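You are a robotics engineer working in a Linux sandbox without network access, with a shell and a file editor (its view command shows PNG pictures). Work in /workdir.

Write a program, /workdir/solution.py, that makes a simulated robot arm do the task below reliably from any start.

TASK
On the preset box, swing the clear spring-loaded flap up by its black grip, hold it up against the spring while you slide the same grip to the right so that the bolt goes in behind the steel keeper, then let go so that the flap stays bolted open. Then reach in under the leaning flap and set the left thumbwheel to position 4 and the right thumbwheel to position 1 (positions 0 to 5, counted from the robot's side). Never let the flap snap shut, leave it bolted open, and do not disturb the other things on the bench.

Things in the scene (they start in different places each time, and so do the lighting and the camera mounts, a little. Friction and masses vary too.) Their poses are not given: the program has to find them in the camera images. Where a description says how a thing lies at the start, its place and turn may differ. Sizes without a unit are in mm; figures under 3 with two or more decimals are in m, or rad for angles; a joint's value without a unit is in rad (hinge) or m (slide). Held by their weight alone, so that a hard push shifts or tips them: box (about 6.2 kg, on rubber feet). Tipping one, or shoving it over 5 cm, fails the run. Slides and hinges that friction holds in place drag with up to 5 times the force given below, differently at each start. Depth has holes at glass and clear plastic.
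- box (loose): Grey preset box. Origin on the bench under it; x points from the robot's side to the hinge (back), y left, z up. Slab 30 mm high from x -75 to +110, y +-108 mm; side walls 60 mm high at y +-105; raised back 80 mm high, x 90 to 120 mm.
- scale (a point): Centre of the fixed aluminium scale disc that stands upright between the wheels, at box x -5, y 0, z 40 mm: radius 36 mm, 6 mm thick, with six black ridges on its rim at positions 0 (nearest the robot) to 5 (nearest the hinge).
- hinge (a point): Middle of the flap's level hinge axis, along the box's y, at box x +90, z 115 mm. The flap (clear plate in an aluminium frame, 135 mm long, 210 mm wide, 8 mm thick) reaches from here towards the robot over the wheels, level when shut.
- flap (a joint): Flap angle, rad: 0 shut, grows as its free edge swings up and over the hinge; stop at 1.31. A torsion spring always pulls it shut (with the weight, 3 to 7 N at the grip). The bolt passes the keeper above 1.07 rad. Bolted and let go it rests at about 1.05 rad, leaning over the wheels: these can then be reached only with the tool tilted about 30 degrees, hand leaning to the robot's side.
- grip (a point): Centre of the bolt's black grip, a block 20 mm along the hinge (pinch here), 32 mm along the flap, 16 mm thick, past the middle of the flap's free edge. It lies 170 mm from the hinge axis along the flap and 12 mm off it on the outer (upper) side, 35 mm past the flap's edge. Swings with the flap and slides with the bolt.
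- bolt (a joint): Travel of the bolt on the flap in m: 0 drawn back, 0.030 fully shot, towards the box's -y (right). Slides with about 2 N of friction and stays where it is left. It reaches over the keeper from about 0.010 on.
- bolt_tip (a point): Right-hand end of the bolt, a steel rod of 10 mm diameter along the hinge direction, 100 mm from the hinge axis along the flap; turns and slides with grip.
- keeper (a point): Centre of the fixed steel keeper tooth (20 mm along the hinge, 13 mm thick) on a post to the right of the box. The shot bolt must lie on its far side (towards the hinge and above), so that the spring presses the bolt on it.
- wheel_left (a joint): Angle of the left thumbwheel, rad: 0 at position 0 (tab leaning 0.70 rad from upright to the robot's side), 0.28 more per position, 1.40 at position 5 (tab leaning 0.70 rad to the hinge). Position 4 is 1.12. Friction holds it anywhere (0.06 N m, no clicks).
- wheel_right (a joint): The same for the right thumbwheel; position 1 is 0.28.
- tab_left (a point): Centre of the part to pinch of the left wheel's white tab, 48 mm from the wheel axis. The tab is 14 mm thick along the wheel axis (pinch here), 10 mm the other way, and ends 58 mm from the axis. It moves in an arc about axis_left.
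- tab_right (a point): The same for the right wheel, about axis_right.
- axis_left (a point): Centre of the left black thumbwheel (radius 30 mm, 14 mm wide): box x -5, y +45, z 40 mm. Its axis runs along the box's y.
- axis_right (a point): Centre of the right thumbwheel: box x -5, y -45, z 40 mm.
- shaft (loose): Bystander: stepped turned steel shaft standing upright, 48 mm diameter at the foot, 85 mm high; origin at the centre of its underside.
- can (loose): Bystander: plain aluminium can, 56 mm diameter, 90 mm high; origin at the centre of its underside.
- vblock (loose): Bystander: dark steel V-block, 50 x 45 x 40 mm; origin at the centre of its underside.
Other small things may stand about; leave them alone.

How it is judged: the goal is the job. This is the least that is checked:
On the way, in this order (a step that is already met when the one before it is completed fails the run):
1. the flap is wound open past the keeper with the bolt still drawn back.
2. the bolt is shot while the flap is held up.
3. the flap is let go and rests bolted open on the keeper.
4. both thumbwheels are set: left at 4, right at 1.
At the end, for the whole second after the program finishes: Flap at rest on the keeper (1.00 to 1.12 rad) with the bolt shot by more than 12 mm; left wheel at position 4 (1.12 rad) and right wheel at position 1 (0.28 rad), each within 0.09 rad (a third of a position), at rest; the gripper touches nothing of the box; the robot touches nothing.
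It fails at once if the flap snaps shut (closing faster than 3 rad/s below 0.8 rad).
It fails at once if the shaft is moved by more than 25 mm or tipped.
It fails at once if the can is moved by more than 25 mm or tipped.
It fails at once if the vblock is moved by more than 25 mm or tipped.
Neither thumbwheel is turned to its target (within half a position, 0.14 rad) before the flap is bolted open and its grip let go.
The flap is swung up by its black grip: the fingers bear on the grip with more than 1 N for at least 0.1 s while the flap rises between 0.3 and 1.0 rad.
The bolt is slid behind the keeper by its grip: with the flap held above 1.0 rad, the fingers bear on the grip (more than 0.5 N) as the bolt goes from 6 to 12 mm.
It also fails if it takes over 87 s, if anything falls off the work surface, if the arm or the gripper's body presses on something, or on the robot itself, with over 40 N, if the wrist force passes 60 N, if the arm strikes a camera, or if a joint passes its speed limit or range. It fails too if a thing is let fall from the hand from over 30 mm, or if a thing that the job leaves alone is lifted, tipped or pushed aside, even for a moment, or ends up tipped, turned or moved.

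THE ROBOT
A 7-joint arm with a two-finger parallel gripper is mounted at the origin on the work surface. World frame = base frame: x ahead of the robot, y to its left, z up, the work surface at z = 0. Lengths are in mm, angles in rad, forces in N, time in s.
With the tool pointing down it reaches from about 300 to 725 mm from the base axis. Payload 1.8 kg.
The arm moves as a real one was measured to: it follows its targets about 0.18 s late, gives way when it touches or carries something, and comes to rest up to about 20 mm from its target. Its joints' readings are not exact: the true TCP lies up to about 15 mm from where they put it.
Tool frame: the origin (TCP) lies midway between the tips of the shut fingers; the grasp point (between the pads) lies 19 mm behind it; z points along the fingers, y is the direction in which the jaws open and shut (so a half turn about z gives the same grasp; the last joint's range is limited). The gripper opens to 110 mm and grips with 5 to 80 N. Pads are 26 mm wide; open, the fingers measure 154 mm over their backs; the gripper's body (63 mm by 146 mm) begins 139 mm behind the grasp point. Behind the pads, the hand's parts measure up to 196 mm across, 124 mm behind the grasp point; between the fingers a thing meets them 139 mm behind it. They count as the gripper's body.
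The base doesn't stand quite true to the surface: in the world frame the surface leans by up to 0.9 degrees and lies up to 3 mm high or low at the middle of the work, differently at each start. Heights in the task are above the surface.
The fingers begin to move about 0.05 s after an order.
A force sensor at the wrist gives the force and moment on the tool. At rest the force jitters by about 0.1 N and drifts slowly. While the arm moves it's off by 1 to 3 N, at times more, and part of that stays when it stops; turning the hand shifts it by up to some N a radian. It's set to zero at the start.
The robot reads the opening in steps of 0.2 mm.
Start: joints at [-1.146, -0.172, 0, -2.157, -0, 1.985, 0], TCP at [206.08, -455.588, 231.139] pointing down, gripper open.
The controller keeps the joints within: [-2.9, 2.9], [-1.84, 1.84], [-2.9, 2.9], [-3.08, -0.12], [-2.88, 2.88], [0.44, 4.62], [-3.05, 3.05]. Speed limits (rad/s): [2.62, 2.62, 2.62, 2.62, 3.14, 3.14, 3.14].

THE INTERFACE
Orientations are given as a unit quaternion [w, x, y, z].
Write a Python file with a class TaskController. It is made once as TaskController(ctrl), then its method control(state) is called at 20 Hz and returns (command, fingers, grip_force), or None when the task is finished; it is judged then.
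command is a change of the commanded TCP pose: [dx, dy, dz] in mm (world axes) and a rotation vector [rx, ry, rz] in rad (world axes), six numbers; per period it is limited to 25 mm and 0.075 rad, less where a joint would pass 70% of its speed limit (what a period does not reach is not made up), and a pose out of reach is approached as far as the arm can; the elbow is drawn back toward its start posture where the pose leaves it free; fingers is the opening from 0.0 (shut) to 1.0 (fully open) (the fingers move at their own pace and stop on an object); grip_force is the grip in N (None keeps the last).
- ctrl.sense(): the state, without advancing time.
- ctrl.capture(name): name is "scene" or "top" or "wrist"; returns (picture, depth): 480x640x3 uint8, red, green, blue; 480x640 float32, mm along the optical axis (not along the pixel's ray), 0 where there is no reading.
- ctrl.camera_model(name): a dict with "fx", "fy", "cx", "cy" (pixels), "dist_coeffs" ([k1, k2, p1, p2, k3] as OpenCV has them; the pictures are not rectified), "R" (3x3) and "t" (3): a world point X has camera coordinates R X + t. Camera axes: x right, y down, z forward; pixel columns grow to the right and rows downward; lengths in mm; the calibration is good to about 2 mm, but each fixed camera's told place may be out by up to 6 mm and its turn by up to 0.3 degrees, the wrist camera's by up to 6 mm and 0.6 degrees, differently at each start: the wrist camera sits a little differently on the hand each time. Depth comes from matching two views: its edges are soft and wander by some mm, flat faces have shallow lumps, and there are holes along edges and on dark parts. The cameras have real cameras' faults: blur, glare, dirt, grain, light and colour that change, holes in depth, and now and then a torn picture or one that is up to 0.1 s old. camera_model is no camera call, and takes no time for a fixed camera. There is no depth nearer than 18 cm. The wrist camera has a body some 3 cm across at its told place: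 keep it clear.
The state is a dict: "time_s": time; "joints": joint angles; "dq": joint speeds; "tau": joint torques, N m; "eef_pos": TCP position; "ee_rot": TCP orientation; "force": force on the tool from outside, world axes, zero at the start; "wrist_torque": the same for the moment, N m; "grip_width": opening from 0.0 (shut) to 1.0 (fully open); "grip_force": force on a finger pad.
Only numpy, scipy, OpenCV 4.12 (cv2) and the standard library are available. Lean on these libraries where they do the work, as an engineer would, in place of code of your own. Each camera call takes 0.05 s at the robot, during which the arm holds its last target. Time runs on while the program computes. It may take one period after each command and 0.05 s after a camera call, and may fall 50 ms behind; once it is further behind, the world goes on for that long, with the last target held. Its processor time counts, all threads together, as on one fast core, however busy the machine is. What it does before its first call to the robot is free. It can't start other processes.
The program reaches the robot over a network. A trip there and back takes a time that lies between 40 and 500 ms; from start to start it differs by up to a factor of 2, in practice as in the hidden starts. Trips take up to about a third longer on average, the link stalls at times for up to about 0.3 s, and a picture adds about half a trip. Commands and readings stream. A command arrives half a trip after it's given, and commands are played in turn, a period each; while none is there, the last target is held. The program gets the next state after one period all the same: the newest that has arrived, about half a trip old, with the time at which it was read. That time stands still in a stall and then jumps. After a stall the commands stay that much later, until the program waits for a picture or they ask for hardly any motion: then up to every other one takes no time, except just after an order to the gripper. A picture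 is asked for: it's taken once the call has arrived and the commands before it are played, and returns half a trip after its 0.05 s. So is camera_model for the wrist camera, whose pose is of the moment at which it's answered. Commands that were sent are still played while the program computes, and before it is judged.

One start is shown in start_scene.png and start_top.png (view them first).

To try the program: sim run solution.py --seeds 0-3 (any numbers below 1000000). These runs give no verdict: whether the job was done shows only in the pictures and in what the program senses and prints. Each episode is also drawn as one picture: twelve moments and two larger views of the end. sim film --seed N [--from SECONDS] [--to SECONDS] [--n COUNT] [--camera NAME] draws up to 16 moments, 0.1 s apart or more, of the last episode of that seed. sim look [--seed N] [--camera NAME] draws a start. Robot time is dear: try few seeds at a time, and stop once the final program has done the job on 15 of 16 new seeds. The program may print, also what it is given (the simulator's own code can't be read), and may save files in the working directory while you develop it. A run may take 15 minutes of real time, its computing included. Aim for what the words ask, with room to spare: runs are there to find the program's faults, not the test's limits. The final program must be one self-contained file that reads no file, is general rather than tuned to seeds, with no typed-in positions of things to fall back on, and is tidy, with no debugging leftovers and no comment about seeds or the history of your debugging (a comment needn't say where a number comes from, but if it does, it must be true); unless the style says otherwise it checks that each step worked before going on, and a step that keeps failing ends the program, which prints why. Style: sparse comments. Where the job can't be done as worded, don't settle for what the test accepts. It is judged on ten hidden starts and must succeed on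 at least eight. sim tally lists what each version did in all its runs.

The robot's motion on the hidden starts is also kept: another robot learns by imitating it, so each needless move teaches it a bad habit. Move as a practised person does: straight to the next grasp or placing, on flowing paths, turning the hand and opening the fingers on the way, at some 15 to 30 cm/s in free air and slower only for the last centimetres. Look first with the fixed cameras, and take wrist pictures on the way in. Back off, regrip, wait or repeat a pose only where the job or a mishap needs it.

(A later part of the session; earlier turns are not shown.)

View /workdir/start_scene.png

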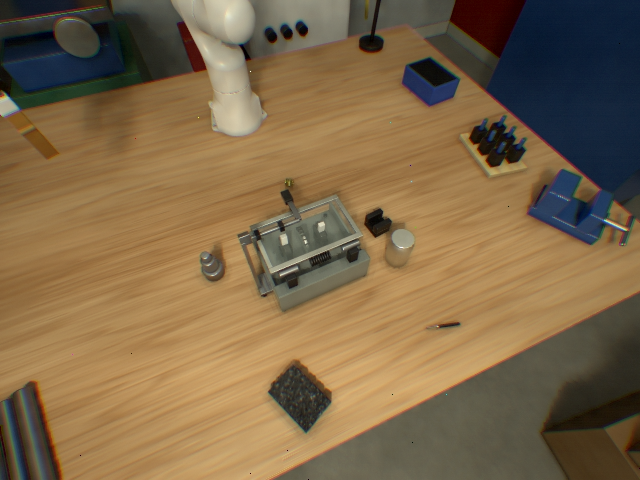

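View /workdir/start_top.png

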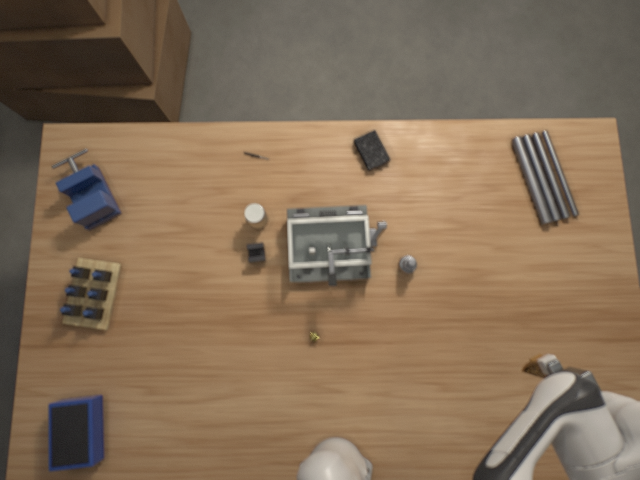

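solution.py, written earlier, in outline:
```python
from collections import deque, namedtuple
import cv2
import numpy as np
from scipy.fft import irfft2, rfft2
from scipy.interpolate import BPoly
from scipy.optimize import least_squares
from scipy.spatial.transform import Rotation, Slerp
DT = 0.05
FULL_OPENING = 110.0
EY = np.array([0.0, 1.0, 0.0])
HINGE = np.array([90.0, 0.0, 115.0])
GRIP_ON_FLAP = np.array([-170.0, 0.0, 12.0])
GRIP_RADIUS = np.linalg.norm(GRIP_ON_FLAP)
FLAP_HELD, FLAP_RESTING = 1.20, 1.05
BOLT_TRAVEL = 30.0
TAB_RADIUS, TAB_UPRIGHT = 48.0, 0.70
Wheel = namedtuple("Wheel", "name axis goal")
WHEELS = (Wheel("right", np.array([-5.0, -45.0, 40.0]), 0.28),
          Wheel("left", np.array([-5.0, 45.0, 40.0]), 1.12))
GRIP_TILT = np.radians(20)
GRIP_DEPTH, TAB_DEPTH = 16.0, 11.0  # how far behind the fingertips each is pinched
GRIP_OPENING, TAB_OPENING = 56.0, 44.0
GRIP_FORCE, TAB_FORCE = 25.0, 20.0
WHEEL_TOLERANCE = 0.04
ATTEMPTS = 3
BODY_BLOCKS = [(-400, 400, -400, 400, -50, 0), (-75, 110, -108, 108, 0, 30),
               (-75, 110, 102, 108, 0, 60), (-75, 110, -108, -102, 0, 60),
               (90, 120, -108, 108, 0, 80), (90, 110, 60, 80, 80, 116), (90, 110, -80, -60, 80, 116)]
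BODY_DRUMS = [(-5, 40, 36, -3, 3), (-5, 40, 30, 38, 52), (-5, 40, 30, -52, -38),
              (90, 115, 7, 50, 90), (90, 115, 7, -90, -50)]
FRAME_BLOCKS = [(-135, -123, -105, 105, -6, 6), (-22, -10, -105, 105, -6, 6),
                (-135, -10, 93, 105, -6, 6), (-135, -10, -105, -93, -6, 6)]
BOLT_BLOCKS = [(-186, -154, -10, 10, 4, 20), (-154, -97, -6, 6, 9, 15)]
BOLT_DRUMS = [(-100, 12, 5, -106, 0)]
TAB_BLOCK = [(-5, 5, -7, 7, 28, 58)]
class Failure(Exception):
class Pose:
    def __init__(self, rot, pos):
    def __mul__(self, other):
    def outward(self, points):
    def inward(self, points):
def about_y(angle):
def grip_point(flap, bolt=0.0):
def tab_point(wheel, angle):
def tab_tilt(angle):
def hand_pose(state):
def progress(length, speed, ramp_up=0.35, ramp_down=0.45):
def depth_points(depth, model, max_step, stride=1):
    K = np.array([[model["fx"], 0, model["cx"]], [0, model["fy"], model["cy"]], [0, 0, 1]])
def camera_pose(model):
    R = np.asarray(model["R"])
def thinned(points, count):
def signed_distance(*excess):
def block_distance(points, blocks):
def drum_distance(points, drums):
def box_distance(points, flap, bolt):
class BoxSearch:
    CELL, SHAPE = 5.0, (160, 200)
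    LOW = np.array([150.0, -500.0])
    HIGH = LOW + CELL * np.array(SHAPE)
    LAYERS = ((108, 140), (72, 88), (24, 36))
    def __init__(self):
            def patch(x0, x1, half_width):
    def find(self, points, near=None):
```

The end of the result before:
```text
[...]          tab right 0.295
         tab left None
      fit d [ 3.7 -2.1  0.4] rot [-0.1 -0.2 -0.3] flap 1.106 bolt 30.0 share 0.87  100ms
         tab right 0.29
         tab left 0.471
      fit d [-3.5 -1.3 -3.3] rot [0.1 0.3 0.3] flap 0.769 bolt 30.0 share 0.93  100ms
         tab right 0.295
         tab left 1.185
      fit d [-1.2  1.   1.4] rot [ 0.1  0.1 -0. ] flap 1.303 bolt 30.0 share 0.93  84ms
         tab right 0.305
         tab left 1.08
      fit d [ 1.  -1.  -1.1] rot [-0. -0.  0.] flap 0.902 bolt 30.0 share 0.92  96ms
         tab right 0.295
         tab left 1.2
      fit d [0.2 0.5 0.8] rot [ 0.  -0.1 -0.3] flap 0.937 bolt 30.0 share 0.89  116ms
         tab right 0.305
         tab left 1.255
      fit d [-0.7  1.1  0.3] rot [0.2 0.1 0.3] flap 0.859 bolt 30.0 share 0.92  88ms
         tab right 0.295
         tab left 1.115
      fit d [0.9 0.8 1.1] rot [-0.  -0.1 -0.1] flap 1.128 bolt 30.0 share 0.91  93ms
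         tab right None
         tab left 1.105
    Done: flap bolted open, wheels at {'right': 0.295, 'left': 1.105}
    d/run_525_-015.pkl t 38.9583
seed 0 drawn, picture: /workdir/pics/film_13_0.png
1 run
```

```bash
cd /workdir; cat > lg.py <<'E'
import pickle,sys,numpy as np,cv2
from solution import *
np.set_printoptions(precision=1,suppress=True,linewidth=220,formatter={'float':lambda x:'%6.1f'%x})
r=pickle.load(open(sys.argv[1],'rb'));n=int(sys.argv[2]);t0,t1=map(float,sys.argv[3:5]) if len(sys.argv)>3 else (0,99)
last=None
for i,(ph,st,tg,sent,ex,F,R,p,TR) in enumerate(r['log']):
    if (i%n==0 or ph!=last) and t0<=st['time_s']<=t1:
        print('%5.2f %-22s'%(st['time_s'],ph[-22:] if ph!=last else ''),(st['eef_pos']-p)@R,'e',(st['eef_pos']-ex)@R,'b',(sent-tg)@R,'F',F@R,'w%.1f g%.0f dq%.2f'%(st['grip_width']*110,st['grip_force'],abs(st['dq']).max()))
    last=ph
ims=[]
for nm,im,z,st in r['pics'][2:]:
    h=cv2.applyColorMap(np.clip((z-180)/200*255,0,255).astype('u1'),cv2.COLORMAP_TURBO);h[z==0]=0
    ims.append(np.vstack([im[:400,:,::-1],h[:400]]))
ims=(ims+[ims[0]*0]*6)[:6]
cv2.imwrite('d/v.png',np.vstack([np.hstack(ims[:3]),np.hstack(ims[3:])]))
E
python3 lg.py d/run_525_-015.pkl 4 0 31
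```

View /workdir/d/v.png

View /workdir/pics/film_13_0.png

```text
 0.00 take_grip/glide        [-224.1 -494.3  220.2] e [   0.0    0.0    0.0] b [   0.0    0.0    0.0] F [   0.0    0.0    0.0] w110.0 g0 dq0.00
 0.56                        [-224.1 -494.3  220.2] e [  -0.0   -0.1   -0.0] b [   0.0    0.0    0.0] F [  -0.2   -0.1    0.0] w84.1 g0 dq0.00
 0.72                        [-223.6 -492.1  219.0] e [  -1.7   -8.1   -1.6] b [   0.2    0.7    0.2] F [  -0.7   -1.8    0.2] w57.2 g0 dq0.09
 0.96                        [-212.4 -457.7  216.9] e [   1.5  -12.0   -5.1] b [   0.2    1.1    0.4] F [  -0.8   -2.1   -0.5] w56.0 g0 dq0.48
 1.16                        [-197.2 -404.4  221.4] e [   5.9   -9.4   -1.9] b [   0.1    1.3    0.5] F [   0.6    0.1   -0.2] w56.0 g0 dq0.70
 1.37                        [-184.9 -342.5  225.7] e [   6.5   -1.4    1.3] b [  -0.1    1.4    0.5] F [  -0.6    2.0   -0.6] w56.0 g0 dq0.67
 1.57                        [-174.9 -285.7  226.1] e [   4.6    1.0    1.3] b [  -0.3    1.4    0.5] F [  -0.9    0.0    0.1] w56.0 g0 dq0.56
 1.77                        [-164.0 -230.3  224.8] e [   3.1    1.9    0.5] b [  -0.3    1.4    0.4] F [  -1.0    1.6   -0.8] w56.0 g0 dq0.52
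 1.96                        [-152.9 -178.0  222.8] e [   1.5   -0.4    0.3] b [  -0.4    1.4    0.4] F [   0.9   -0.8   -0.2] w56.0 g0 dq0.55
 2.16                        [-140.4 -124.5  219.4] e [   0.5   -1.1    0.5] b [  -0.4    1.4    0.4] F [  -1.3   -0.1   -0.6] w56.0 g0 dq0.58
 2.36                        [-127.1  -71.6  214.1] e [  -0.6   -1.7    2.1] b [  -0.4    1.4    0.4] F [  -0.8    0.4   -0.4] w56.0 g0 dq0.52
 2.56                        [-114.3  -25.1  205.8] e [  -3.0   -0.6    8.0] b [  -0.4    1.4    0.2] F [  -0.8    1.1    0.9] w56.0 g0 dq0.58
 2.61 take_grip/settle       [-111.2  -16.6  201.9] e [  -3.1    0.8    8.5] b [  -0.3    1.4    0.1] F [  -0.7    1.1   -0.2] w56.0 g0 dq0.58
 2.76                        [-105.1   -3.4  187.7] e [  -3.0    2.6    3.7] b [  -0.0    1.1   -0.4] F [  -0.1    1.4   -1.4] w56.0 g0 dq0.32
 2.96 take_grip/glide        [-102.2   -0.7  177.7] e [  -3.0   -0.8   -2.6] b [   1.0    1.0   -0.0] F [  -0.3   -0.1   -0.5] w56.0 g0 dq0.07
 3.40                        [-101.4   -0.1  178.5] e [  -2.7   -1.3   -0.7] b [   2.2    1.5    0.5] F [  -0.5   -0.3   -0.2] w56.0 g0 dq0.03
 3.61                        [ -98.3   -0.6  178.1] e [  -1.3   -1.7    3.6] b [   3.0    2.1   -0.0] F [  -0.9    0.0   -0.2] w56.0 g0 dq0.23
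 3.80                        [ -89.9   -2.2  164.3] e [   1.0   -2.4    7.0] b [   3.0    2.4   -1.0] F [  -0.2   -0.3    0.8] w56.0 g0 dq0.52
 4.00                        [ -81.7   -3.2  137.6] e [   1.3   -2.7    2.4] b [   2.8    2.8   -1.5] F [  -1.2   -0.1   -0.6] w56.0 g0 dq0.52
 4.15 take_grip/settle       [ -78.0   -0.8  119.7] e [   0.2    0.0   -2.4] b [   2.7    2.8   -1.3] F [   0.1   -0.4   -1.0] w56.0 g0 dq0.37
 4.21                        [ -77.3    0.1  114.8] e [  -0.2    0.9   -4.4] b [   2.7    2.8   -1.0] F [   0.3   -0.1   -0.7] w56.0 g0 dq0.27
 4.40                        [ -77.2    0.8  108.0] e [  -2.0    1.7   -5.7] b [   3.3    2.2    1.2] F [  -0.7   -0.2   -0.6] w56.0 g0 dq0.04
 4.61                        [ -77.0    0.5  108.1] e [  -2.4    1.4   -4.3] b [   4.2    1.5    3.2] F [  -0.6   -0.1   -0.1] w56.0 g0 dq0.04
 4.80                        [ -76.5   -0.6  108.5] e [  -1.9    0.3   -3.5] b [   5.2    1.2    4.9] F [  -0.5   -0.2   -0.5] w56.0 g0 dq0.05
 4.91 take_grip/pinch        [ -75.4   -1.7  109.5] e [  -0.8   -0.8   -2.6] b [   5.4    1.2    5.2] F [   0.0    0.0    0.0] w56.0 g0 dq0.05
 5.00                        [ -74.2   -2.7  110.4] e [   0.3   -1.8   -1.6] b [   5.4    1.2    5.2] F [  -0.2   -0.2    0.1] w56.0 g0 dq0.05
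 5.16 raise_flap             [ -73.2   -1.7  111.8] e [   1.4   -0.8   -0.2] b [   5.4    1.0    5.2] F [   0.5   -4.5   -2.3] w17.9 g25 dq0.11
 5.20                        [ -73.0   -2.1  111.9] e [   1.5   -1.3   -0.1] b [   5.4    1.0    5.2] F [  -0.3    1.8   -2.6] w17.9 g25 dq0.06
 5.40                        [ -73.0   -2.0  112.2] e [   1.5   -1.1   -0.1] b [   5.4    1.0    5.1] F [  -0.2    0.7   -3.8] w17.9 g25 dq0.04
 5.61                        [ -72.8   -2.1  114.0] e [   0.6   -1.3   -7.5] b [   5.6    1.0    5.9] F [   0.1    0.1   -4.6] w17.9 g25 dq0.24
 5.80                        [ -70.8   -2.9  128.7] e [  -2.5   -2.5  -15.8] b [   6.0    1.0    6.7] F [  -0.6   -0.8   -5.6] w17.9 g25 dq0.52
 6.01                        [ -63.6   -4.1  155.4] e [  -5.3   -4.1  -15.7] b [   6.6    1.0    7.2] F [  -2.0   -0.7   -5.9] w17.9 g25 dq0.43
 6.21                        [ -51.9   -5.2  181.0] e [  -8.4   -5.6  -15.5] b [   7.5    0.8    7.5] F [  -1.9   -1.6   -7.6] w17.9 g25 dq0.35
 6.40                        [ -35.4   -6.0  205.6] e [ -11.0   -6.8  -13.6] b [   8.7    0.5    7.0] F [  -2.6   -1.7   -8.4] w17.9 g25 dq0.41
 6.61                        [ -17.3   -6.9  224.5] e [ -15.6   -8.2  -13.9] b [   9.6    0.2    6.9] F [  -7.3   -2.4   -4.8] w17.9 g25 dq0.47
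 6.80                        [   3.8   -7.8  240.7] e [ -18.8   -9.4  -12.1] b [  10.4    0.1    7.1] F [  -8.7   -2.9   -2.0] w17.9 g25 dq0.46
 7.00                        [  22.3   -8.3  251.1] e [ -16.3  -10.2   -8.9] b [  11.7   -0.3    8.0] F [  -9.1   -2.6    0.8] w17.9 g25 dq0.23
 7.20                        [  28.3   -8.5  253.9] e [ -15.2  -10.4   -8.2] b [  14.7   -0.7    9.4] F [  -9.4   -2.7    0.1] w17.9 g25 dq0.06
 7.40                        [  29.6   -8.5  254.5] e [ -15.1  -10.5   -8.1] b [  18.1   -1.0   10.7] F [  -9.4   -2.8   -0.1] w17.9 g25 dq0.05
 7.60                        [  32.1   -8.5  255.6] e [ -12.8  -10.5   -7.1] b [  21.5   -1.2   12.0] F [  -9.3   -2.6   -0.5] w17.9 g25 dq0.06
 7.80                        [  35.6   -8.6  257.0] e [  -9.4  -10.6   -5.8] b [  24.6   -1.4   13.2] F [  -9.1   -2.3   -0.3] w17.9 g25 dq0.06
 7.91 shoot_bolt             [  37.5   -8.7  257.7] e [  -7.5  -10.7   -5.0] b [  24.8   -0.5   13.5] F [  -9.4   -2.3    0.1] w17.9 g25 dq0.06
 8.00                        [  39.0   -8.7  258.3] e [  -6.1  -10.7   -4.5] b [  23.7    1.7   13.5] F [  -9.4   -2.8   -0.2] w17.9 g25 dq0.06
 8.20                        [  40.9   -8.7  259.0] e [  -4.2   -9.8   -3.8] b [  21.6    5.7   13.4] F [  -9.0   -2.9   -0.2] w17.9 g25 dq0.04
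 8.40                        [  40.8   -9.1  259.0] e [  -4.2   -2.2   -3.8] b [  19.7    7.7   13.2] F [  -8.5    0.0   -1.5] w17.9 g25 dq0.07
 8.61                        [  40.9   -9.5  259.0] e [  -4.2    9.2   -3.8] b [  17.9    6.6   12.7] F [  -7.8    4.5   -2.7] w17.9 g25 dq0.08
 8.80                        [  40.9   -9.7  259.0] e [  -4.2   18.0   -3.8] b [  16.2    4.2   12.0] F [  -7.3    6.5   -3.0] w17.9 g25 dq0.05
 9.00                        [  40.8   -9.8  258.9] e [  -4.3   20.4   -3.9] b [  14.6    0.9   11.4] F [  -7.6    7.2   -2.2] w18.2 g25 dq0.03
 9.21                        [  40.8  -10.7  258.8] e [  -4.2   20.1   -4.0] b [  12.8   -2.6   11.1] F [  -8.3    7.0   -1.3] w18.2 g25 dq0.04
 9.40                        [  41.2  -13.1  258.9] e [  -3.9   17.9   -3.9] b [  10.9   -6.1   11.0] F [  -8.7    7.3    0.2] w18.2 g25 dq0.04
 9.60                        [  41.2  -16.3  258.9] e [  -3.9   14.7   -3.9] b [   9.1   -9.5   11.0] F [  -7.5    7.2    0.1] w18.2 g25 dq0.04
 9.81                        [  40.2  -19.6  258.5] e [  -4.8   11.4   -4.3] b [   7.6  -12.8   10.9] F [  -7.4    7.2   -0.8] w18.2 g25 dq0.03
 9.99                        [  39.0  -22.8  258.1] e [  -6.0    8.2   -4.7] b [   6.0  -15.9   10.6] F [  -7.4    7.7   -1.4] w18.2 g25 dq0.03
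10.20                        [  37.5  -26.5  257.5] e [  -7.5    4.5   -5.3] b [   4.6  -18.4   10.3] F [  -6.8    7.5   -1.7] w18.2 g25 dq0.03
10.40                        [  36.1  -29.8  256.9] e [  -9.0    1.2   -5.8] b [   3.2  -19.4   10.0] F [  -6.5    7.5   -1.7] w18.2 g25 dq0.03
10.61                        [  34.7  -32.1  256.4] e [ -10.3   -1.1   -6.4] b [   2.1  -19.4    9.6] F [  -6.0    7.1   -2.1] w17.9 g25 dq0.02
10.64 rest_flap              [  34.6  -32.3  256.4] e [ -10.5   -1.3   -6.4] b [   3.1  -19.1    9.9] F [  -5.9    6.9   -2.1] w17.9 g25 dq0.02
10.80                        [  33.9  -32.8  256.1] e [ -11.2   -1.8   -6.7] b [   6.1  -18.0   11.0] F [  -6.0    7.1   -2.1] w17.9 g25 dq0.02
11.00                        [  32.1  -32.7  255.3] e [  -7.6   -1.7   -5.6] b [   9.5  -16.5   12.5] F [  -5.2    6.9   -2.4] w17.9 g25 dq0.07
11.21                        [  28.1  -32.5  253.6] e [  -3.0   -1.5   -4.0] b [  11.2  -15.2   13.3] F [  -5.1    6.8   -2.7] w17.9 g25 dq0.10
11.40                        [  25.6  -32.2  252.5] e [   3.2   -1.2   -1.3] b [  11.4  -14.1   13.4] F [  -2.5    6.0   -2.1] w18.2 g25 dq0.11
11.61                        [  25.4  -32.0  252.5] e [   8.9   -1.0    1.6] b [   9.7  -13.0   12.0] F [  -0.4    5.7   -2.1] w18.2 g25 dq0.06
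11.81                        [  25.1  -31.9  252.4] e [  13.5   -0.9    4.2] b [   6.9  -12.0    9.9] F [   1.7    5.3   -1.4] w18.2 g25 dq0.09
11.91 release                [  24.9  -31.8  252.4] e [  15.6   -0.8    5.4] b [   6.1  -11.7    9.3] F [   3.2    5.1   -0.9] w18.2 g25 dq0.10
12.00                        [  24.8  -31.6  252.4] e [  17.7   -0.6    6.7] b [   6.1  -11.7    9.3] F [   4.4    4.9   -0.9] w18.2 g25 dq0.11
12.15 glide                  [  21.4  -33.4  250.7] e [  16.7   -2.4    6.5] b [   4.4    1.6    4.5] F [   0.5    0.2   -0.0] w38.1 g0 dq0.16
12.21                        [  18.6  -35.2  249.3] e [  14.2   -4.2    5.4] b [   3.3    2.2    3.9] F [  -0.4   -0.6    0.3] w42.3 g0 dq0.14
12.41                        [  13.5  -38.0  248.0] e [   9.8   -0.4    2.4] b [   0.2    3.7    2.6] F [  -0.6    0.2    0.2] w44.0 g0 dq0.05
12.61                        [   4.5  -39.2  245.0] e [  13.0    3.2   -0.7] b [  -1.6    3.3    2.4] F [   0.5    0.6    0.6] w44.0 g0 dq0.33
12.81                        [ -21.4  -39.4  235.6] e [  12.8    4.3    4.3] b [  -2.2    3.2    2.3] F [  -0.6    0.4    1.4] w44.0 g0 dq0.82
13.00                        [ -42.6  -40.2  208.3] e [   1.9    4.1    9.4] b [  -2.5    2.9    1.8] F [  -0.9   -1.1    0.9] w44.0 g0 dq0.94
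13.20                        [ -45.9  -40.3  169.9] e [  -6.9    4.4    7.5] b [  -2.3    2.7    1.4] F [  -1.2    0.1    0.3] w44.0 g0 dq1.07
13.36 settle                 [ -40.2  -42.9  144.5] e [  -8.4    2.0    3.9] b [  -1.8    2.5    1.1] F [   0.1   -0.1   -0.9] w44.0 g0 dq0.81
13.40                        [ -38.5  -43.5  138.8] e [  -8.5    1.4    3.2] b [  -1.6    2.5    1.0] F [  -0.2   -0.0   -0.8] w44.0 g0 dq0.68
13.61                        [ -34.2  -44.2  120.5] e [  -8.0    0.7   -5.3] b [   0.7    2.3    1.8] F [  -0.2    0.0   -0.9] w44.0 g0 dq0.15
13.65 set_wheel/glide        [ -32.7  -48.5  119.9] e [  -8.4    0.9   -5.8] b [   1.6    2.2    2.4] F [  -0.4   -0.1   -0.8] w44.0 g0 dq0.08
14.03                        [ -30.2  -47.8  121.8] e [  -6.4    1.6   -2.5] b [   3.7    1.7    3.4] F [  -0.5   -0.1    0.1] w44.0 g0 dq0.01
14.23                        [ -28.4  -48.4  123.2] e [  -5.9    0.6    1.2] b [   6.2    1.1    3.7] F [  -0.7   -0.1    0.3] w44.0 g0 dq0.09
14.43                        [ -20.6  -49.8  119.4] e [  -5.0   -2.6    8.3] b [   7.5    1.4    2.4] F [  -0.8   -0.1    0.5] w44.0 g0 dq0.39
14.62                        [  -9.3  -51.4  102.6] e [  -3.5   -5.7    7.6] b [   8.1    2.1    1.2] F [  -0.3   -0.4    0.2] w44.0 g0 dq0.85
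14.78 set_wheel/settle       [  -1.6  -51.5   85.3] e [  -1.6   -6.2   -0.1] b [   8.4    3.1    0.9] F [  -0.0   -0.0    0.2] w44.0 g0 dq0.77
14.82                        [  -0.2  -51.1   82.1] e [  -1.5   -5.9   -1.2] b [   8.5    3.5    1.0] F [  -0.7   -0.0   -0.4] w44.0 g0 dq0.64
15.03                        [   3.8  -48.0   76.0] e [   0.3   -2.9   -3.5] b [   8.6    5.2    2.4] F [  -0.3   -0.4   -0.5] w44.0 g0 dq0.16
15.13 set_wheel/pinch        [   5.0  -45.8   76.9] e [   1.2   -0.7   -2.1] b [   8.6    5.3    2.7] F [   0.0    0.0    0.0] w44.0 g0 dq0.04
15.22                        [   5.8  -44.3   77.6] e [   1.8    0.8   -1.1] b [   8.6    5.3    2.7] F [   0.6    0.3    0.1] w44.0 g0 dq0.02
15.38 set_wheel/turn_tab     [   6.6  -45.0   78.2] e [   2.4    0.0   -0.3] b [   8.3    5.3    2.7] F [  -3.1   -0.1    0.9] w11.7 g20 dq0.06
15.43                        [   6.5  -44.8   78.1] e [   2.3    0.2   -0.4] b [   8.0    5.3    2.8] F [  -2.4   -1.3    3.0] w11.7 g20 dq0.00
15.63                        [   6.8  -44.9   77.9] e [   1.4    0.1   -0.4] b [   7.2    5.2    3.6] F [  -5.6   -1.1    6.7] w11.7 g20 dq0.08
15.82                        [   6.2  -44.9   78.3] e [   3.4    0.1   -0.1] b [   6.5    4.9    2.8] F [   7.1   -1.8   -7.0] w11.7 g20 dq0.65
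16.03                        [   3.8  -45.0   78.4] e [   9.5   -0.0    0.7] b [   5.2    4.4    0.4] F [   9.0   -3.0   -4.5] w11.7 g20 dq0.51
16.23                        [   2.9  -45.2   78.3] e [  16.4   -0.2    2.3] b [   3.1    3.7   -2.0] F [   9.4   -2.9   -3.2] w11.7 g20 dq0.15
16.40                        [   2.8  -45.2   78.3] e [  19.2   -0.2    3.1] b [  -0.0    3.1   -4.6] F [   9.3   -2.9   -3.7] w11.7 g20 dq0.01
16.63                        [   2.8  -45.2   78.3] e [  19.9   -0.2    3.3] b [  -3.4    2.5   -7.5] F [   9.5   -2.8   -3.3] w11.7 g20 dq0.00
16.83                        [   2.6  -45.2   78.1] e [  19.9   -0.2    3.2] b [  -6.9    2.1   -9.8] F [   9.4   -2.6   -1.1] w11.7 g20 dq0.00
17.03                        [   2.4  -45.2   78.0] e [  19.7   -0.2    3.1] b [ -10.6    1.7  -11.7] F [   9.6   -3.3    1.1] w11.7 g20 dq0.02
17.23                        [   1.2  -45.1   78.0] e [  18.6   -0.1    3.0] b [ -14.3    1.3  -13.4] F [   9.9   -3.5    1.5] w11.7 g20 dq0.05
17.43                        [  -0.7  -45.0   77.8] e [  16.6    0.0    2.9] b [ -18.0    0.9  -15.1] F [  10.2   -3.1    1.2] w11.7 g20 dq0.05
17.62                        [  -2.6  -44.8   77.6] e [  14.7    0.2    2.7] b [ -21.5    0.6  -16.9] F [  10.8   -2.5    1.2] w11.7 g20 dq0.05
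17.83                        [  -4.9  -44.7   77.3] e [  12.5    0.3    2.4] b [ -25.1    0.5  -18.4] F [  10.7   -2.3    2.1] w11.7 g20 dq0.05
18.02                        [  -7.6  -44.5   76.8] e [   9.8    0.5    1.9] b [ -28.5    0.4  -19.7] F [  10.4   -2.3    2.9] w11.7 g20 dq0.06
18.23                        [  -7.9  -45.1   77.9] e [   6.5    0.6    1.1] b [ -31.5    0.4  -21.0] F [  10.3   -2.8    2.9] w11.7 g20 dq0.06
18.63                        [ -13.0  -44.9   76.3] e [  -0.5    0.6   -0.7] b [ -31.9    0.4  -21.0] F [   7.9   -0.9    2.0] w11.7 g20 dq0.33
18.83                        [ -13.9  -44.6   76.0] e [  -3.2    0.5   -1.2] b [ -30.8    0.4  -20.7] F [   9.6   -1.7    2.7] w11.7 g20 dq0.01
18.94 set_wheel/release      [ -15.0  -44.8   75.5] e [  -2.1    0.4   -0.8] b [ -30.5    0.4  -20.6] F [   9.8   -1.0    2.6] w11.7 g20 dq0.02
19.24                        [ -15.1  -44.8   75.6] e [  -1.3    0.4   -0.5] b [ -30.5    0.4  -20.6] F [   6.9    0.0    3.1] w12.2 g7 dq0.04
19.33 glide                  [ -23.9  -44.9   67.9] e [  -9.6    0.2   -8.0] b [   9.5    5.3    3.6] F [   0.6   -0.8   -1.4] w34.8 g0 dq0.18
19.43                        [ -36.0  -44.6   58.3] e [ -21.4    0.6  -17.5] b [  11.4    4.7    5.3] F [  -0.4    0.3   -0.6] w42.8 g0 dq0.15
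19.63                        [ -43.1  -44.0   53.4] e [  -2.7    4.3   -8.5] b [  12.7    4.0    6.6] F [   0.6    0.4   -0.4] w44.0 g0 dq0.40
19.83                        [ -42.6  -42.3   64.4] e [   6.5    3.8   -8.9] b [  12.1    3.2    8.0] F [  -0.2   -1.3   -2.2] w44.0 g0 dq0.62
20.03                        [ -34.1  -27.8   99.5] e [  13.2    2.0   -0.5] b [  11.5    3.0    8.3] F [   0.8   -1.0    0.0] w44.0 g0 dq0.59
20.24                        [ -27.7    4.2  127.6] e [  14.3    3.0   10.7] b [  11.0    3.0    7.9] F [   0.1   -0.9    1.0] w44.0 g0 dq0.49
20.44 settle                 [ -28.9   38.8  132.7] e [   8.5    9.1   11.4] b [  10.5    2.4    7.2] F [   0.3    1.8    0.6] w44.0 g0 dq0.31
20.63                        [ -30.7   49.5  130.7] e [   4.8    8.2    8.9] b [   9.0    0.0    5.1] F [   0.8    0.2   -0.3] w44.0 g0 dq0.04
20.69 set_wheel/glide        [ -34.2   50.5  129.6] e [   4.5    6.5    7.9] b [   8.6   -0.6    4.3] F [   1.0    0.2   -0.2] w44.0 g0 dq0.03
21.03                        [ -34.3   47.1  126.9] e [   4.2    1.3    5.1] b [   7.2   -1.2    2.6] F [   0.6    0.1   -0.1] w44.0 g0 dq0.01
21.23                        [ -34.6   45.4  125.1] e [   2.6   -0.8    5.0] b [   5.7   -1.3    0.5] F [   1.2    0.4    0.4] w44.0 g0 dq0.17
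21.43                        [ -30.6   38.0  115.2] e [  -0.6   -7.8    5.7] b [   5.6   -0.1   -0.7] F [   0.2   -0.0    0.7] w44.0 g0 dq0.56
21.64                        [ -22.2   33.2   93.6] e [  -2.2  -12.0    0.1] b [   5.9    1.3   -1.1] F [   0.6    0.7   -0.4] w44.0 g0 dq0.94
21.78 set_wheel/settle       [ -17.6   34.3   80.1] e [  -3.0  -10.8   -3.8] b [   6.4    2.7   -0.7] F [   0.9    0.7   -0.7] w44.0 g0 dq0.65
21.83                        [ -16.3   35.2   77.0] e [  -2.8   -9.8   -4.9] b [   6.7    3.4   -0.3] F [   1.4    0.4   -0.6] w44.0 g0 dq0.46
22.02                        [ -12.3   39.9   73.8] e [  -0.9   -5.1   -4.4] b [   7.3    6.1    1.8] F [   0.6    0.2   -0.3] w44.0 g0 dq0.06
22.15                        [ -10.1   42.3   75.8] e [   0.8   -2.7   -1.6] b [   7.0    7.4    2.7] F [   0.5    0.3   -0.3] w44.0 g0 dq0.03
22.43                        [  -8.1   45.7   78.1] e [   2.7    0.7    1.0] b [   6.2    7.8    2.8] F [   0.8    0.3    0.0] w44.0 g0 dq0.01
22.64                        [  -8.5   47.5   78.3] e [   2.3    2.5    1.2] b [   5.2    7.1    2.3] F [   0.4   -0.3   -0.2] w44.0 g0 dq0.06
22.84                        [  -8.8   49.5   78.8] e [   1.9    4.5    1.7] b [   4.3    5.4    1.6] F [   0.9    0.3   -0.2] w44.0 g0 dq0.06
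22.98 set_wheel/pinch        [  -8.8   49.8   79.1] e [   1.9    4.8    2.1] b [   3.9    4.4    1.2] F [   0.0    0.0    0.0] w44.0 g0 dq0.06
23.03                        [  -8.7   49.6   79.2] e [   2.0    4.6    2.2] b [   3.9    4.4    1.2] F [  -0.1   -0.0    0.2] w44.0 g0 dq0.06
23.24                        [  -8.4   48.2   79.6] e [   2.3    3.2    2.5] b [   3.9    4.4    1.2] F [  -0.1   -0.1    0.1] w44.0 g0 dq0.06
23.43 set_wheel/turn_tab     [  -8.1   46.0   79.6] e [   2.7    1.0    2.6] b [   3.5    4.4    1.3] F [  -3.7    1.3    4.5] w11.7 g20 dq0.06
23.64                        [  -8.2   46.1   79.7] e [   1.6    1.1    2.5] b [   2.4    4.4    1.2] F [   2.9    0.6   -1.7] w11.7 g20 dq0.04
23.81                        [  -8.2   46.3   79.8] e [  -2.1    1.3    1.9] b [   2.6    4.4    1.2] F [   3.4   -0.3   -2.3] w11.7 g20 dq0.34
24.04                        [  -8.2   46.2   79.4] e [ -10.4    1.2    1.2] b [   4.7    4.4    0.7] F [  -8.2   -0.6    8.7] w11.7 g20 dq0.76
24.06                        [  -8.2   46.2   79.3] e [ -20.6    1.2    2.5] b [   7.3    4.2    0.4] F [  -9.1   -1.0   10.0] w11.7 g20 dq0.85
24.43                        [  -1.1   45.1   79.4] e [ -21.0    0.1    4.8] b [  10.5    4.1   -0.6] F [ -10.6   -1.5    9.7] w11.7 g20 dq1.57
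24.64                        [  10.0   44.3   78.5] e [ -12.6   -0.7    4.8] b [  14.3    4.0   -2.3] F [  -8.4   -1.0    7.1] w11.7 g20 dq0.40
24.84                        [  17.7   44.1   76.6] e [  -5.5   -0.9    3.1] b [  17.5    3.9   -3.9] F [  -6.7   -1.3    6.6] w11.7 g20 dq0.25
25.03                        [  21.8   44.0   75.2] e [  -1.6   -1.0    1.8] b [  19.0    3.9   -4.6] F [  -6.9   -1.5    6.0] w11.7 g20 dq0.24
25.61                        [  31.4   45.1   75.7] e [   4.6   -1.1   -1.1] b [  18.3    3.7   -4.1] F [  -6.3   -1.7    5.9] w11.4 g20 dq0.05
25.78                        [  31.6   45.0   75.6] e [   6.8   -0.4    1.1] b [  16.6    3.6   -2.8] F [  -5.9   -0.6    7.0] w11.4 g20 dq0.14
26.01                        [  31.6   45.1   75.6] e [   9.1   -0.0    1.4] b [  14.2    3.6   -1.3] F [  -6.3   -1.4    6.5] w11.4 g20 dq0.10
26.22                        [  31.7   45.1   75.7] e [  10.2    0.1    1.3] b [  11.5    3.5    0.1] F [  -6.9   -1.8    5.6] w11.4 g20 dq0.13
26.40                        [  31.8   45.1   75.6] e [  10.5    0.1    1.2] b [   8.8    3.3    1.6] F [  -6.2   -2.1    6.1] w11.4 g20 dq0.16
26.61                        [  31.9   45.2   75.6] e [  10.6    0.2    1.2] b [   6.2    3.0    3.3] F [  -5.8   -2.3    6.8] w11.4 g20 dq0.15
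26.82                        [  31.8   45.2   75.7] e [  10.6    0.2    1.2] b [   3.5    2.9    4.8] F [  -2.8   -1.7    4.0] w11.4 g20 dq0.14
26.92                        [  31.8   45.2   75.7] e [  10.6    0.2    1.3] b [   0.7    2.9    6.1] F [  -1.5   -1.4    2.9] w11.4 g20 dq0.14
27.21                        [  31.7   45.3   75.8] e [  10.5    0.3    1.4] b [  -2.0    2.9    7.4] F [   1.9   -0.9   -0.2] w11.4 g20 dq0.10
27.42                        [  31.6   45.3   75.9] e [  10.3    0.3    1.5] b [  -4.8    2.9    8.7] F [   3.5   -0.6   -1.0] w11.4 g20 dq0.11
27.62                        [  30.6   45.4   76.5] e [   9.3    0.4    2.1] b [  -7.5    2.9    9.9] F [   4.5   -0.1   -2.0] w11.4 g20 dq0.11
27.82                        [  28.8   45.5   77.5] e [   7.6    0.5    3.1] b [  -9.9    2.9   11.0] F [   5.1   -0.1   -2.3] w11.7 g20 dq0.10
28.39                        [  23.6   44.9   78.9] e [   1.4    0.7    5.9] b [ -11.0    2.9   11.5] F [   5.8    0.2   -3.4] w11.7 g20 dq0.03
28.42                        [  23.5   44.9   79.0] e [  -0.5    0.3    6.3] b [ -10.0    2.9   10.9] F [   5.6    0.3   -3.1] w11.7 g20 dq0.03
28.79                        [  22.1   44.9   79.3] e [  -3.9    0.0    7.4] b [  -7.8    2.9    9.5] F [   6.7    1.1   -2.3] w11.7 g20 dq0.01
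28.99                        [  21.9   44.9   79.4] e [  -5.0   -0.1    7.9] b [  -4.8    2.9    7.6] F [   6.7    1.1   -2.6] w11.7 g20 dq0.22
29.19                        [  21.6   44.8   79.5] e [  -5.5   -0.2    8.1] b [  -1.5    2.9    5.5] F [   6.2    1.0   -3.5] w11.7 g20 dq0.08
29.39                        [  21.6   44.8   79.5] e [  -5.6   -0.2    8.2] b [   1.8    2.9    3.3] F [   4.2    1.2   -2.5] w11.7 g20 dq0.08
29.58                        [  21.7   44.7   79.5] e [  -5.5   -0.3    8.1] b [   5.1    2.9    1.2] F [   1.2    0.7    0.1] w11.7 g20 dq0.08
29.79                        [  21.7   44.7   79.5] e [  -5.5   -0.3    8.1] b [   8.4    2.9   -0.9] F [  -2.2    0.3    2.8] w11.7 g20 dq0.08
29.99                        [  21.9   44.7   79.4] e [  -5.3   -0.3    8.0] b [  11.7    2.9   -3.0] F [  -4.3    0.1    4.6] w11.7 g20 dq0.07
30.15                        [  22.9   44.6   79.0] e [  -4.3   -0.4    7.7] b [  14.7    2.9   -4.9] F [  -5.6   -0.7    6.3] w11.7 g20 dq0.07
30.39                        [  25.9   44.5   77.9] e [  -1.3   -0.5    6.5] b [  17.1    2.9   -6.5] F [  -5.5   -0.5    6.5] w11.7 g20 dq0.06
30.59                        [  29.1   44.4   76.4] e [   1.8   -0.6    5.0] b [  18.1    2.8   -7.0] F [  -5.6   -0.7    7.0] w11.7 g20 dq0.06
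30.63 set_wheel/release      [  28.7   45.3   77.2] e [   2.5   -0.6    4.7] b [  18.1    2.8   -7.0] F [  -6.2   -1.1    6.9] w11.4 g20 dq0.06
```

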